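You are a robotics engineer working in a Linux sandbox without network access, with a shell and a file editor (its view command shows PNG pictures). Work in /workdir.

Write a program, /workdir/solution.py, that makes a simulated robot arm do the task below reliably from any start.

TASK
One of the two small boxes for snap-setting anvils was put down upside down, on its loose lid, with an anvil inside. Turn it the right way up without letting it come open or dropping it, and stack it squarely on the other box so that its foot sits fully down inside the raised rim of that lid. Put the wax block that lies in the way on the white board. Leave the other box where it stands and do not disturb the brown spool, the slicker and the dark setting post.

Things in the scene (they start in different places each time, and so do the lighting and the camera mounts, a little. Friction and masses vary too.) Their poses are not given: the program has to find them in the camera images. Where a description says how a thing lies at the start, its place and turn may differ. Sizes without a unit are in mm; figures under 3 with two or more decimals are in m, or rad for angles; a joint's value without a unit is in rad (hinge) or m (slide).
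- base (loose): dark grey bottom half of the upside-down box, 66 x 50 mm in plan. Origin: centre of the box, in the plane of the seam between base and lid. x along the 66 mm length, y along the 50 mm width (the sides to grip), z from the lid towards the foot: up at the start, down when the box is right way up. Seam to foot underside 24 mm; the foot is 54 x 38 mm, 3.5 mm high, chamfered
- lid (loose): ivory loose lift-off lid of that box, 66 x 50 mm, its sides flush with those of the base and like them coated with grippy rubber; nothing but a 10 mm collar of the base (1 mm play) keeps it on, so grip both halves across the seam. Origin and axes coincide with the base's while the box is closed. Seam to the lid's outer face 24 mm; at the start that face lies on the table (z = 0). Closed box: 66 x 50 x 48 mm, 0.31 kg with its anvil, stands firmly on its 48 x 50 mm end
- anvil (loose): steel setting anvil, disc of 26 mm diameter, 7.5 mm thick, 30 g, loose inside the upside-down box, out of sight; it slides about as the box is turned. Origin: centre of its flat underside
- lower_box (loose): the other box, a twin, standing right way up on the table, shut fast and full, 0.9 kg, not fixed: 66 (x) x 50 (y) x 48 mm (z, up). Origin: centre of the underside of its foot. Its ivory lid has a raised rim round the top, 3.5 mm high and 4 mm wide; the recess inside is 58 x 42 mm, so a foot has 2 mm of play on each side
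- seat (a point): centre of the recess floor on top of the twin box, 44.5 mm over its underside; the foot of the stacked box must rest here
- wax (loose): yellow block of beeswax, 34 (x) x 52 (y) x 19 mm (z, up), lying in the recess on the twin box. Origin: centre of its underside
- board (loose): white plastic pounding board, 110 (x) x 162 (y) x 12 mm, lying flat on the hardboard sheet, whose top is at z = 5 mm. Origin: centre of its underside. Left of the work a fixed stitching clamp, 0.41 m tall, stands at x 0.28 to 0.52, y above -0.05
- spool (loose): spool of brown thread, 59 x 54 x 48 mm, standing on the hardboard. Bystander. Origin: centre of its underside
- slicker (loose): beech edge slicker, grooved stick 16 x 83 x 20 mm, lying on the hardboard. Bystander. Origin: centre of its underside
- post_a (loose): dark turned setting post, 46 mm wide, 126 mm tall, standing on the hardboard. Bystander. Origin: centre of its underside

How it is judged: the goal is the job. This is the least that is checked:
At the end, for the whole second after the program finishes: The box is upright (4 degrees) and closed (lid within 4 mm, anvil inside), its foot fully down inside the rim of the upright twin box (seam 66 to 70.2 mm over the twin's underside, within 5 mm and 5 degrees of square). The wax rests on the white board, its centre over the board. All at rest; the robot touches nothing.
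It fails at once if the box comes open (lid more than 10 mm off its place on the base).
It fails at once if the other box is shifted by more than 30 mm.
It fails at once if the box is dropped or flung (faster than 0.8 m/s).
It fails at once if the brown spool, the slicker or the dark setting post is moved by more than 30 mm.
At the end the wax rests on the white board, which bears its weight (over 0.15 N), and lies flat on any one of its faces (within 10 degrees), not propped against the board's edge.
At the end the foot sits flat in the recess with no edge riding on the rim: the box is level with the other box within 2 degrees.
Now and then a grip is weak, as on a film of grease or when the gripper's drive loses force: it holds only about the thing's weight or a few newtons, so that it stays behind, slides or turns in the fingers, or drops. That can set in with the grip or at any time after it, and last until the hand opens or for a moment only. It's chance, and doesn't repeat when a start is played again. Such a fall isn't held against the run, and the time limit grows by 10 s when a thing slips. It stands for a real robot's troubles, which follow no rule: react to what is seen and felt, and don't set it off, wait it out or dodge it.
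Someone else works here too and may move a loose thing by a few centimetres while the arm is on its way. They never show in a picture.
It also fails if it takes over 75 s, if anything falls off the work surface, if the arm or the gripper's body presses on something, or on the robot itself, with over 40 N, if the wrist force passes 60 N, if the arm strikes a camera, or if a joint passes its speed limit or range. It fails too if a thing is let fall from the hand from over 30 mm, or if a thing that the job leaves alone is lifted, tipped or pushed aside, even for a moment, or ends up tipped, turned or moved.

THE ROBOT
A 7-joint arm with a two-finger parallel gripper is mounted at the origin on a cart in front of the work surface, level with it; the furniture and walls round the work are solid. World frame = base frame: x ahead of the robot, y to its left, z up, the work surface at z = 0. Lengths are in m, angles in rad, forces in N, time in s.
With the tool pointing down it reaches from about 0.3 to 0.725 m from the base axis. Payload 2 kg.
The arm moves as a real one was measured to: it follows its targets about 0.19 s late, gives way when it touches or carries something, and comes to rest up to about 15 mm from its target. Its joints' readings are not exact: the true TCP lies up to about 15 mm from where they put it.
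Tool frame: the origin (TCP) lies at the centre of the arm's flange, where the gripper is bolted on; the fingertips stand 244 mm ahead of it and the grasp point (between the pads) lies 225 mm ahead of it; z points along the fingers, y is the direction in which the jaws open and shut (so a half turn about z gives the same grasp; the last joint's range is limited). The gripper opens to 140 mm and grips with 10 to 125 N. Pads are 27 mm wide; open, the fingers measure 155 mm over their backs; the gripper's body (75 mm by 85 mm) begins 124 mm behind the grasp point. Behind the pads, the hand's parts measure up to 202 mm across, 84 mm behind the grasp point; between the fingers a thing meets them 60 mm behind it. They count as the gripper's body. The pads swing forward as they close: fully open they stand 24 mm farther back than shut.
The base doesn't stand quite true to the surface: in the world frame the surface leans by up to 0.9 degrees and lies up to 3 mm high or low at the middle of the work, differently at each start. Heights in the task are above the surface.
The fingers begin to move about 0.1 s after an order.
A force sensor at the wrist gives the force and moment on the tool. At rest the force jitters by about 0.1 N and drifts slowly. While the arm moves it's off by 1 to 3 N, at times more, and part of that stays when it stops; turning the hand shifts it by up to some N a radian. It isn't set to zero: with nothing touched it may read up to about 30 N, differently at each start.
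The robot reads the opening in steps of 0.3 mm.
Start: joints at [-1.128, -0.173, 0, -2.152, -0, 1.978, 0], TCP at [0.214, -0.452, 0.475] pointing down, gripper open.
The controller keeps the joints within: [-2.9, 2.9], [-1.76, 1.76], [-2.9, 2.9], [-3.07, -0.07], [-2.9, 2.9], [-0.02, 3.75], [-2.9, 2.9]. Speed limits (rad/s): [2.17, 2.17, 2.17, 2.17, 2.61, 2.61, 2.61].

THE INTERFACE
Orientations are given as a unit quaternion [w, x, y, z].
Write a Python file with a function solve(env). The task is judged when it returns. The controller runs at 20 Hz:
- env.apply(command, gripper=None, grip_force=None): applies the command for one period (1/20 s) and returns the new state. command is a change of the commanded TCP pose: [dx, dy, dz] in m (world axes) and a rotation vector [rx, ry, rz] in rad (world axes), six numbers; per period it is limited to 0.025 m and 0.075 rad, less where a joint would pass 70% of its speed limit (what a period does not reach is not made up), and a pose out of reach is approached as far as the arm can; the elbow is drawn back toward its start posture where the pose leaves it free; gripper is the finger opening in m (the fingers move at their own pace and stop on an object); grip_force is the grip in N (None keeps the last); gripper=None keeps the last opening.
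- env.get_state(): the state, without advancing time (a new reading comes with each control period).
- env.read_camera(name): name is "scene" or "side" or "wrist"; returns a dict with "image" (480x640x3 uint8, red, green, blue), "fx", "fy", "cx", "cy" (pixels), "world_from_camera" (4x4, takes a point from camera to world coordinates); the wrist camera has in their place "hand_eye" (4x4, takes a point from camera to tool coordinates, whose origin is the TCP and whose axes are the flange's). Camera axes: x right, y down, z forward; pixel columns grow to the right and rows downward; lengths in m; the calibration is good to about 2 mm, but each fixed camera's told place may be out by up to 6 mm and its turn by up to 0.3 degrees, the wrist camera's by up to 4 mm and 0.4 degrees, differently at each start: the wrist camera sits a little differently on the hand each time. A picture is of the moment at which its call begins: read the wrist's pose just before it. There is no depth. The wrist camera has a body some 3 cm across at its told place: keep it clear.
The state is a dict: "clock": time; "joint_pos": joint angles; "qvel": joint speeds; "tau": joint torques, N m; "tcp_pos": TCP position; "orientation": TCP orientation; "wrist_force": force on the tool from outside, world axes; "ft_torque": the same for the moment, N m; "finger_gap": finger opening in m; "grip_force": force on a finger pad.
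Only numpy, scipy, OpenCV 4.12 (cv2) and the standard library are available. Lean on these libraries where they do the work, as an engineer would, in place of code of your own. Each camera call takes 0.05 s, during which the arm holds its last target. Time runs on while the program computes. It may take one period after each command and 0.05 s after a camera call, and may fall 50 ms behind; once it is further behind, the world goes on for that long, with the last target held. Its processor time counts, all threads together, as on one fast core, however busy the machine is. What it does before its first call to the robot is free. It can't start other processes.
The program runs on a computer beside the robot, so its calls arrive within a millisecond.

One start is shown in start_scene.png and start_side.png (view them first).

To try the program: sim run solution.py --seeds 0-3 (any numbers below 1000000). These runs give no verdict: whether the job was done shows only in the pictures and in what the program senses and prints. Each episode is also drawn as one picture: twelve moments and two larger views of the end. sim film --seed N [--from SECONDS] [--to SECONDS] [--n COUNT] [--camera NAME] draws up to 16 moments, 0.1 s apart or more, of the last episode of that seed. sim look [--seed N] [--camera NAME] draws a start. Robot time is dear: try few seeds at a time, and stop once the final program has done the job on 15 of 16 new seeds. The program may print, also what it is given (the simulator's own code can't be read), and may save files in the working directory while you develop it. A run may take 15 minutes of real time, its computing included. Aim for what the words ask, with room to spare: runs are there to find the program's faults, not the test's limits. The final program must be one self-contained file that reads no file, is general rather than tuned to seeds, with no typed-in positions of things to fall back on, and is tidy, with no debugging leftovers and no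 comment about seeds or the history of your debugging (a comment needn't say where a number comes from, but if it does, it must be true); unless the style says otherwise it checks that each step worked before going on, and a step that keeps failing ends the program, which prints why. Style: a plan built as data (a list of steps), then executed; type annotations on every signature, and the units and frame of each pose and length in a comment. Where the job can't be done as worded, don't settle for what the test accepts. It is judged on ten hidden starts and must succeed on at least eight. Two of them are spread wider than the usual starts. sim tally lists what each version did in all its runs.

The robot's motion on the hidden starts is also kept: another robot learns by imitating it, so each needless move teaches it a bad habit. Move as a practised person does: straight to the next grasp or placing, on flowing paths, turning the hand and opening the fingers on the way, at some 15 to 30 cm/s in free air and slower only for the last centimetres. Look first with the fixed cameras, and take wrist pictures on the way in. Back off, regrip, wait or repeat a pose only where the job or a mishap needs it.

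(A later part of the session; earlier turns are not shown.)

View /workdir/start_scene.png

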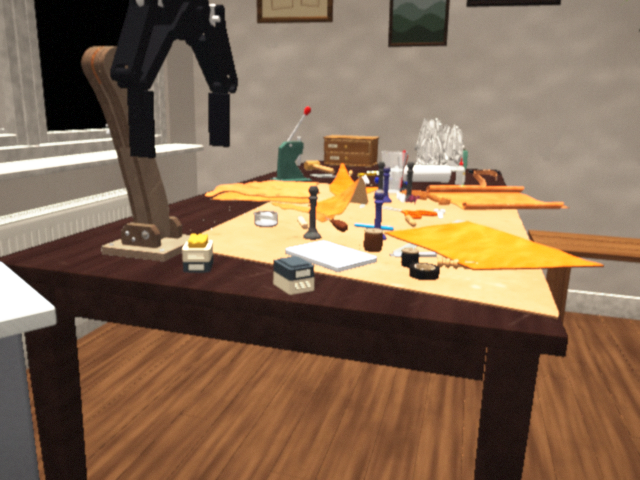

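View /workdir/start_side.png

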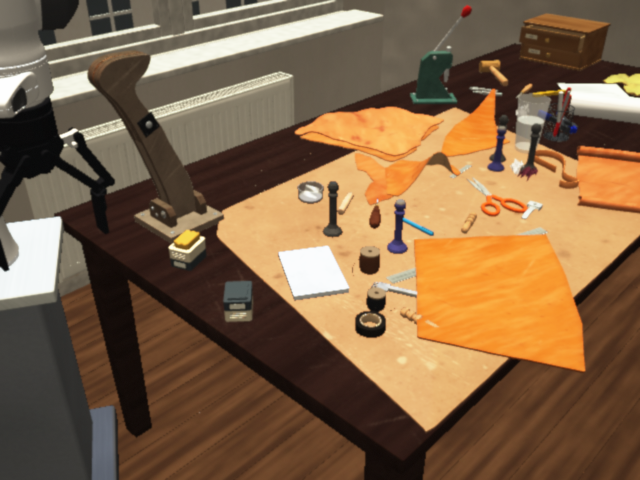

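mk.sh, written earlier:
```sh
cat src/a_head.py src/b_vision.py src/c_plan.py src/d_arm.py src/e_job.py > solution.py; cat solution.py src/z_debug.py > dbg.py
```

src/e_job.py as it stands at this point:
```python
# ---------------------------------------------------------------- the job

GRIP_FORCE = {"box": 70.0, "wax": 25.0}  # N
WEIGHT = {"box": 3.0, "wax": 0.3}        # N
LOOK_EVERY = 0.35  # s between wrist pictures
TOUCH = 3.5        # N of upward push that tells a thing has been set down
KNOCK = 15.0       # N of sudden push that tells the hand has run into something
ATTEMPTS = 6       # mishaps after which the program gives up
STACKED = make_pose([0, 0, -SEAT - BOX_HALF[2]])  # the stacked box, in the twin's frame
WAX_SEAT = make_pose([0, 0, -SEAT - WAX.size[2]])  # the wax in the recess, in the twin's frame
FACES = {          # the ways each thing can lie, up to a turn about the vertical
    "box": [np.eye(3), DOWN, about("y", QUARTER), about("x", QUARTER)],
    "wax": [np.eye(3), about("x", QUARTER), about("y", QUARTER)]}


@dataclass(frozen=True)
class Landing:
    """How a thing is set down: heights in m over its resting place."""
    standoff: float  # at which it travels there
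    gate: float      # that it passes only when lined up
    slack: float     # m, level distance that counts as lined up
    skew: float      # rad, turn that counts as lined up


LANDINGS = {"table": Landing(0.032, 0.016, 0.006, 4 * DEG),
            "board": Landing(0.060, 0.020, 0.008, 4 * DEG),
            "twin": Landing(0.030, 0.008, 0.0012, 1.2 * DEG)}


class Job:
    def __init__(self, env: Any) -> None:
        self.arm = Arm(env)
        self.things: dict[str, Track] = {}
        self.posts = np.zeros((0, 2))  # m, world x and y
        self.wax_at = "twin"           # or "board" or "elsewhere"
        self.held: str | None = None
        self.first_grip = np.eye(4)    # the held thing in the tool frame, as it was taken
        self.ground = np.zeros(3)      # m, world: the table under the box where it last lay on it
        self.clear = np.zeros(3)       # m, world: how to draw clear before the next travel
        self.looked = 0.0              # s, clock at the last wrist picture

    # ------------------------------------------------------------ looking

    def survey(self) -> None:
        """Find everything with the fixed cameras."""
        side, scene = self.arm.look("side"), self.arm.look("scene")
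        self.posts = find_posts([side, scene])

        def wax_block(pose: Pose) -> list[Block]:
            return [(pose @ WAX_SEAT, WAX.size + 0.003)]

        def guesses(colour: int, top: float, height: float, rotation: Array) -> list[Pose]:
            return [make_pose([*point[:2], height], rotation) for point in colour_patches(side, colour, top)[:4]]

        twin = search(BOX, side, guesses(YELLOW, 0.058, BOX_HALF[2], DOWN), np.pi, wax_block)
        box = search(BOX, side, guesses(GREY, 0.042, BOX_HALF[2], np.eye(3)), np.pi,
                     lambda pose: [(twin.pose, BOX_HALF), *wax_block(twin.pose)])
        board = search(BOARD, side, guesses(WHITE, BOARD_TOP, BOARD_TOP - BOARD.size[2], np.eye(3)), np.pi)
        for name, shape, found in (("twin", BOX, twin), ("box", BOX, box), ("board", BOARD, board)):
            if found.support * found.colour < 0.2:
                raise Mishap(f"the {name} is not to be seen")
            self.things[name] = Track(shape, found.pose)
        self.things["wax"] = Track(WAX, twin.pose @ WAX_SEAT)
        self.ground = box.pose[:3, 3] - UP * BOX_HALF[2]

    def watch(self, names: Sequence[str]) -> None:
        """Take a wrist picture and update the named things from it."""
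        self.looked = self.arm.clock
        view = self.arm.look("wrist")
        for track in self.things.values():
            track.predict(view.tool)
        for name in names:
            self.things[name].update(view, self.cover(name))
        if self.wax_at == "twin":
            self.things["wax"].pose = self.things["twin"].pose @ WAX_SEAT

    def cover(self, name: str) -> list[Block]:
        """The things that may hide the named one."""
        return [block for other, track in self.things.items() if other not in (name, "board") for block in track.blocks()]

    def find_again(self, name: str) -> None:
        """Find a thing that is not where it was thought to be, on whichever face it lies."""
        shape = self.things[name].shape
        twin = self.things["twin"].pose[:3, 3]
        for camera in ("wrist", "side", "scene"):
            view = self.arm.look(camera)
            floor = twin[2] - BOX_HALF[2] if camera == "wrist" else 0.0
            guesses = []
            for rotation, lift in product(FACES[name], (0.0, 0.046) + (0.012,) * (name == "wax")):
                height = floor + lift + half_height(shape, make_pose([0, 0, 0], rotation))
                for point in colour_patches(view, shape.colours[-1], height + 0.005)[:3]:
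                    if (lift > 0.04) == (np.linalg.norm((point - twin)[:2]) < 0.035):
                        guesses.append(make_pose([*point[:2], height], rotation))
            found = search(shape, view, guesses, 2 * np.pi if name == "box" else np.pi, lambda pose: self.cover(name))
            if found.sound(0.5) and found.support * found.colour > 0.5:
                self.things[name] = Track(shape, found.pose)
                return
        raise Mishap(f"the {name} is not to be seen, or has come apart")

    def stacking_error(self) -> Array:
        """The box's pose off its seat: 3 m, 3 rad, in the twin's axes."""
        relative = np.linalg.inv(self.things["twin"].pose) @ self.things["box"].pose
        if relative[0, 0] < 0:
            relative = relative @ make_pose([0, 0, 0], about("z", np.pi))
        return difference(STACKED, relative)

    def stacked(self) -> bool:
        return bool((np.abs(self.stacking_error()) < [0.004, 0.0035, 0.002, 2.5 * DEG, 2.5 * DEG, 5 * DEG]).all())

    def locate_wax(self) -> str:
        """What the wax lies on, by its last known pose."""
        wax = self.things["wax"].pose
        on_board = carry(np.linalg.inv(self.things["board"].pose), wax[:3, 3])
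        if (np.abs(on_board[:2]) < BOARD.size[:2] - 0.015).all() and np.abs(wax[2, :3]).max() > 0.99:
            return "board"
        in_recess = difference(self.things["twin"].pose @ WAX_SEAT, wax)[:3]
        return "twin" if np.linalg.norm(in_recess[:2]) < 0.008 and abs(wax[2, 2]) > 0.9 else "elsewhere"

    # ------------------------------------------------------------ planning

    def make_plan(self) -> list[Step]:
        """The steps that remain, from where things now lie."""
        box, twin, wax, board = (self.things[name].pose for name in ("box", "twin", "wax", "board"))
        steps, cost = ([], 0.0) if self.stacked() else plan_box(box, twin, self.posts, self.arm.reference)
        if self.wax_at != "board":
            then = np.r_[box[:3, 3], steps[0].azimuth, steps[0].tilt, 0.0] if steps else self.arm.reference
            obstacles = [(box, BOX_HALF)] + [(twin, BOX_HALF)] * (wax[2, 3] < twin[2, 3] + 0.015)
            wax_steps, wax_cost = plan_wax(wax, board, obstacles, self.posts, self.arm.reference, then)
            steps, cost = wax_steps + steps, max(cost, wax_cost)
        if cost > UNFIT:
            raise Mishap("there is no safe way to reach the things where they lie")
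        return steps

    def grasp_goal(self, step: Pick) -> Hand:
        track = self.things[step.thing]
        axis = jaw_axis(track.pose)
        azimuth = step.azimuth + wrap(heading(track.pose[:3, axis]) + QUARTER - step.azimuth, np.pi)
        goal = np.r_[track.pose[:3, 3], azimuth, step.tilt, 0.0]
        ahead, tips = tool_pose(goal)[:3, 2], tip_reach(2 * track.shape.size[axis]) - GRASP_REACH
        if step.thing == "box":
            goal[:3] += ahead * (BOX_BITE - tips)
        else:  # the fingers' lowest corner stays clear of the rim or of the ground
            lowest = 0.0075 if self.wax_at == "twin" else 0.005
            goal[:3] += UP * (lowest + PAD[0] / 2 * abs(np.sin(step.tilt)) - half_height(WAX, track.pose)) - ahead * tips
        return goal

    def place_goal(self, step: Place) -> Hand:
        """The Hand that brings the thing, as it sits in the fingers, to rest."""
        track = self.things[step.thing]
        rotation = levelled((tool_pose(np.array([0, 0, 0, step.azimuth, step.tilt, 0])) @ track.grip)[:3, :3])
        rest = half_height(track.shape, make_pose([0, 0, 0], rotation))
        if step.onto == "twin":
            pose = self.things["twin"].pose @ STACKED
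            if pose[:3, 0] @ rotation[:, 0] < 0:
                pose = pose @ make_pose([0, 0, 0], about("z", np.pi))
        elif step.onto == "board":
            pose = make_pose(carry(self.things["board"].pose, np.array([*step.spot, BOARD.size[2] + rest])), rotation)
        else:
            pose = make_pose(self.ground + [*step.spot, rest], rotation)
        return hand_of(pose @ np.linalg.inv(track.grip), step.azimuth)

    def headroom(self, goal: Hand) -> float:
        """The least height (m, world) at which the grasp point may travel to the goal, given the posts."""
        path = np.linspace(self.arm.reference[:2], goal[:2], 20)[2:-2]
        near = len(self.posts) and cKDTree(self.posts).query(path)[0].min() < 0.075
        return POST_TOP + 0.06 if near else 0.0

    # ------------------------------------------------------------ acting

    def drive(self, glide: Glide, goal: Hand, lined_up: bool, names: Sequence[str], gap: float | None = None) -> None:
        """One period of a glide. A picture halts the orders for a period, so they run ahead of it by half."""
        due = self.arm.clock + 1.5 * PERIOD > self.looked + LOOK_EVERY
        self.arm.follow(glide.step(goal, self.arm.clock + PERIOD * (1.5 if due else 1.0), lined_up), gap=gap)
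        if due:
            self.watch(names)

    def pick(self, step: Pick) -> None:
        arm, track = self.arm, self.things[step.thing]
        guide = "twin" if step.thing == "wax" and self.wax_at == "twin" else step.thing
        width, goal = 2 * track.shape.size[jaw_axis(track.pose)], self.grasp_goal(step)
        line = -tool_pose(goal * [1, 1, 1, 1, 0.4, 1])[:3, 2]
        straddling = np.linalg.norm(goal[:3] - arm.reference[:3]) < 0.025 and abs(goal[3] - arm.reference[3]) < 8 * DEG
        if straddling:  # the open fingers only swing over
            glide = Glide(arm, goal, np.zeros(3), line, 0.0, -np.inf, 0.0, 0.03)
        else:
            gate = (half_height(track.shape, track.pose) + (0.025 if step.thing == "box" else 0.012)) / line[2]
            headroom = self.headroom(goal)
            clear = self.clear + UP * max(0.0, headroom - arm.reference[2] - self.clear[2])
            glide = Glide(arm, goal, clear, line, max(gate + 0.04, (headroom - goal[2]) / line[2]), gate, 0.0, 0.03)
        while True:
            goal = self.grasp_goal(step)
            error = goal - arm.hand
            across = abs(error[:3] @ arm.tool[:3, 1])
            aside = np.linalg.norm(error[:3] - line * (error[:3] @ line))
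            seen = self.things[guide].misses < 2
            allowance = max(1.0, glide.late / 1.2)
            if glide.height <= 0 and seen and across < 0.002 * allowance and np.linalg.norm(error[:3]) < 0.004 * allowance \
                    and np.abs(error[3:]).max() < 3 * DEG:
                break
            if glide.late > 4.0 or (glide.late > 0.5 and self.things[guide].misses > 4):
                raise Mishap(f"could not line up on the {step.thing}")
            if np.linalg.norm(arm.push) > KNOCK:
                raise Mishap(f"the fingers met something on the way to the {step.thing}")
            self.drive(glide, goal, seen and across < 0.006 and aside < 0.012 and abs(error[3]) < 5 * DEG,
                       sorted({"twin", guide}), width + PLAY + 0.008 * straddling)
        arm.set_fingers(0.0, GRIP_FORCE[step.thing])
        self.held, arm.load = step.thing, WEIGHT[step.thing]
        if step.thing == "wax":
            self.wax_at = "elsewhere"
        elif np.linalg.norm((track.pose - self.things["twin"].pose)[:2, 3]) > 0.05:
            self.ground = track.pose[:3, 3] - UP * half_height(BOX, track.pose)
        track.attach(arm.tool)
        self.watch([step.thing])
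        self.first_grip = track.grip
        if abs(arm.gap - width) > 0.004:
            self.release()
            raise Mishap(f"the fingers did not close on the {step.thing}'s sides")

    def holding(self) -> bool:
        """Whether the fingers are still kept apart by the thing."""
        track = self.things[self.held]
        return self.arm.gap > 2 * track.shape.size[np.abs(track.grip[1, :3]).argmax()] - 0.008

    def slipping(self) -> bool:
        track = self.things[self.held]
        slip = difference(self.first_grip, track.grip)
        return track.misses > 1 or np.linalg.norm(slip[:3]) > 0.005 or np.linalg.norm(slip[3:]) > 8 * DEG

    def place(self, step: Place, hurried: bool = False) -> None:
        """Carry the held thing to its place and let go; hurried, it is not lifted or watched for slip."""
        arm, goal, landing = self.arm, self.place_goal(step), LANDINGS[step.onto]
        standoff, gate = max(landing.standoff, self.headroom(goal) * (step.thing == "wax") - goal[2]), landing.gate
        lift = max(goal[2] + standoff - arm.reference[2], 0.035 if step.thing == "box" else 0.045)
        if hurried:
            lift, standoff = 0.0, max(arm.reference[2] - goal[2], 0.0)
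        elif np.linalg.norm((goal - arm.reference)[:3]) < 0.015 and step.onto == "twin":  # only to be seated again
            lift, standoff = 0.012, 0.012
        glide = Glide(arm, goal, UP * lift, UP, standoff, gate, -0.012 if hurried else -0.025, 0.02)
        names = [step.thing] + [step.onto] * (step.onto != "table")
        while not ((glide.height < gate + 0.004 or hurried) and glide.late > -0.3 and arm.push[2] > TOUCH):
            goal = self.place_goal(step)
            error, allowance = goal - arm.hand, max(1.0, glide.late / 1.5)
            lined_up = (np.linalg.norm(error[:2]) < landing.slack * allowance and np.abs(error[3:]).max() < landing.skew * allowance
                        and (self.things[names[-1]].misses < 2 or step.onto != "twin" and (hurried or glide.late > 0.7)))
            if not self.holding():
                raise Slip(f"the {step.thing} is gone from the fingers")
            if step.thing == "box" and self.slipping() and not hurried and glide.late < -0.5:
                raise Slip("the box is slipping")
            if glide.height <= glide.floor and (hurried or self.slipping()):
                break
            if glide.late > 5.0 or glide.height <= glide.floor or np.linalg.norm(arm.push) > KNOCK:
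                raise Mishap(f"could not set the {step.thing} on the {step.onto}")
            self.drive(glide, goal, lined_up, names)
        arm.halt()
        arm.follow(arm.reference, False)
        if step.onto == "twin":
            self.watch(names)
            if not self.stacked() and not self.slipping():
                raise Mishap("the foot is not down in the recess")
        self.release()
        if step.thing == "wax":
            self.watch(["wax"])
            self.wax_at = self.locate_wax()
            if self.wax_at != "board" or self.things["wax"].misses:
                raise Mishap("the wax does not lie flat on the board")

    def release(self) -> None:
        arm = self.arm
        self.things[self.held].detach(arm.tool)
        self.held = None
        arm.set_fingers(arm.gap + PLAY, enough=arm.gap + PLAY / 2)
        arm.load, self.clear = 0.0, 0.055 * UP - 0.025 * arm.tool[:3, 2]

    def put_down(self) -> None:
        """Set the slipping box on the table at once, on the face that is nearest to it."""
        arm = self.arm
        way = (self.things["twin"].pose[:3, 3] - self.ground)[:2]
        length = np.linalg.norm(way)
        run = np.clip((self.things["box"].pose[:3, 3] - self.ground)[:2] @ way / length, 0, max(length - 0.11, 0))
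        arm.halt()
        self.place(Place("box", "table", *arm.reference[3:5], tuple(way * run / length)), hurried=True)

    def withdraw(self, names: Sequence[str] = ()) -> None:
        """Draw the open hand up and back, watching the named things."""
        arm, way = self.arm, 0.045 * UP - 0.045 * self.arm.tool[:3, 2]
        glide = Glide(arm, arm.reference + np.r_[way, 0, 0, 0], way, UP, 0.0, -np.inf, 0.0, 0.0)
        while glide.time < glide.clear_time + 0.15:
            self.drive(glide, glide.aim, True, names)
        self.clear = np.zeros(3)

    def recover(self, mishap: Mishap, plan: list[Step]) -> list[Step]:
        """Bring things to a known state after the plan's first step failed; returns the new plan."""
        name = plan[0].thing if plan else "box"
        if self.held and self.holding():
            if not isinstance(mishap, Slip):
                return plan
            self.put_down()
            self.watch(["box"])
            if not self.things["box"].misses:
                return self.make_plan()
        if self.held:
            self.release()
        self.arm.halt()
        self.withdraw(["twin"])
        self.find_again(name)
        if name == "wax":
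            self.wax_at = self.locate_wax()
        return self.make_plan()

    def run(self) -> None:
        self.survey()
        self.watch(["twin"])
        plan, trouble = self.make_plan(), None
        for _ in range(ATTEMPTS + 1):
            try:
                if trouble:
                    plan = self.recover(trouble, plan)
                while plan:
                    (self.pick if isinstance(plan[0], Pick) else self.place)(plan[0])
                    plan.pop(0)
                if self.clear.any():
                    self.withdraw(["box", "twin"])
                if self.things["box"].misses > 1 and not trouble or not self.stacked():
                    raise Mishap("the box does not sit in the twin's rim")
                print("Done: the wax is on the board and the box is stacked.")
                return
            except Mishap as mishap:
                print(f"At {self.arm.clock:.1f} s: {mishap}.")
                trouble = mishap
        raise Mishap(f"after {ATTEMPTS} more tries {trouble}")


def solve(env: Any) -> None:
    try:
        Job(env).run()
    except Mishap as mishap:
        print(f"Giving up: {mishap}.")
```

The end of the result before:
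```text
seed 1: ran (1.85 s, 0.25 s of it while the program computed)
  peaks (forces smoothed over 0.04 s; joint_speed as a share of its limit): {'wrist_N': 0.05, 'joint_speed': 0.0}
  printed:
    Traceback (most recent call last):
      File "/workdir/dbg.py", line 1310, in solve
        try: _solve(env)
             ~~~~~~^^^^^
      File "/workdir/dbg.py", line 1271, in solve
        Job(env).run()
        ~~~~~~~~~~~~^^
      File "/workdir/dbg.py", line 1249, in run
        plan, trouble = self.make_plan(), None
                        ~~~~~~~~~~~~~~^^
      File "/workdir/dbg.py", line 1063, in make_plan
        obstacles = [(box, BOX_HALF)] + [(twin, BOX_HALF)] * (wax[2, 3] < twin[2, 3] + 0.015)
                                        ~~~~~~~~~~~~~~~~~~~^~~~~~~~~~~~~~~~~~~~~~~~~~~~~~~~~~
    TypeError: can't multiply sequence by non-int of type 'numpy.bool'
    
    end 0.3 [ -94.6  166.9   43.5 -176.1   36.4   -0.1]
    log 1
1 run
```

```bash
cd /workdir; sed -i 's/\[(twin, BOX_HALF)\] \* (wax\[2, 3\] < twin\[2, 3\] + 0.015)/([(twin, BOX_HALF)] if wax[2, 3] < twin[2, 3] + 0.015 else [])/' src/e_job.py; sh mk.sh; wc -l src/*; sim run dbg.py --seeds 1
```

```text
  124 src/a_head.py
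  416 src/b_vision.py
  221 src/c_plan.py
  175 src/d_arm.py
  337 src/e_job.py
   43 src/z_debug.py
 1316 total
seed 1: stopped at 32.67 s: the program stopped with an error, or used up its computing time (32.67 s, 6.58 s of it while the program computed)
  peaks (forces smoothed over 0.04 s; joint_speed as a share of its limit): {'wrist_N': 7.37, 'joint_speed': 0.53}
  printed:
    Traceback (most recent call last):
      File "/workdir/dbg.py", line 1316, in solve
        _pk.dump(_L, open('d/run%d.pkl' % k, 'wb')); print('log', k)
        ~~~~~~~~^^^^^^^^^^^^^^^^^^^^^^^^^^^^^^^^^^^
    OSError: [Errno 27] File too large
    0.37 pick wax  50/-18 
    4.10 place wax board 80/-18 
    6.10 release  
    6.35 pick box  73/35 
    9.90 place box table 53/-55 
    13.20 release  
    13.40 pick box  53/35 
    At 16.7 s: could not line up on the box.
    16.66 withdraw  
    17.76 find_again box 
    At 18.6 s: the box is not to be seen, or has come apart.
    18.64 withdraw  
    19.76 find_again box 
    At 20.8 s: the box is not to be seen, or has come apart.
    20.77 withdraw  
    21.88 find_again box 
    At 22.8 s: the box is not to be seen, or has come apart.
    22.75 withdraw  
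    23.84 find_again box 
    At 24.7 s: the box is not to be seen, or has come apart.
    24.71 withdraw  
    25.82 find_again box 
    25.88 pick box  57/35 
    At 30.1 s: could not line up on the box.
    30.15 withdraw  
    31.25 find_again box 
    At 32.1 s: the box is not to be seen, or has come apart.
    Giving up: after 6 more tries the box is not to be seen, or has come apart.
    end 32.1 [-106.4  173.4   23.8   -5.9  -89.8   -5.8]
seed 1 drawn, picture: /workdir/pics/film_12_1.png
1 run
```

```bash
cd /workdir; ls -la d/run2.pkl; rm d/run2.pkl; python3 - <<'E'
s=open('src/z_debug.py').read()
s=s.replace("    _pk.dump(_L, open('d/run%d.pkl' % k, 'wb')); print('log', k)","""    for i, p in enumerate(_L['pics']): np.save('d/im/%d_%d.npy' % (k, i), p.pop('image'))
    _pk.dump(_L, open('d/run%d.pkl' % k, 'wb')); print('log', k)""")
open('src/z_debug.py','w').write(s)
s=open('an.py').read()
s=s.replace("U=np.r_","for i,p in enumerate(L['pics']):\n    if 'image' not in p: p['image']=np.load(f'd/im/{sys.argv[1]}_{i}.npy')\nU=np.r_")
open('an.py','w').write(s)
E
mkdir -p d/im; df -h . | tail -1; sim film --seed 1 --from 8 --to 18 --n 16 --camera wrist
```

View /workdir/pics/film_12_1.png

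```text
-rw-r--r-- 1 agent agent 67108864 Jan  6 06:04 d/run2.pkl
/dev/vda        252G  2.0G   80G   3% /
picture: /workdir/pics/part_0_1.png
```

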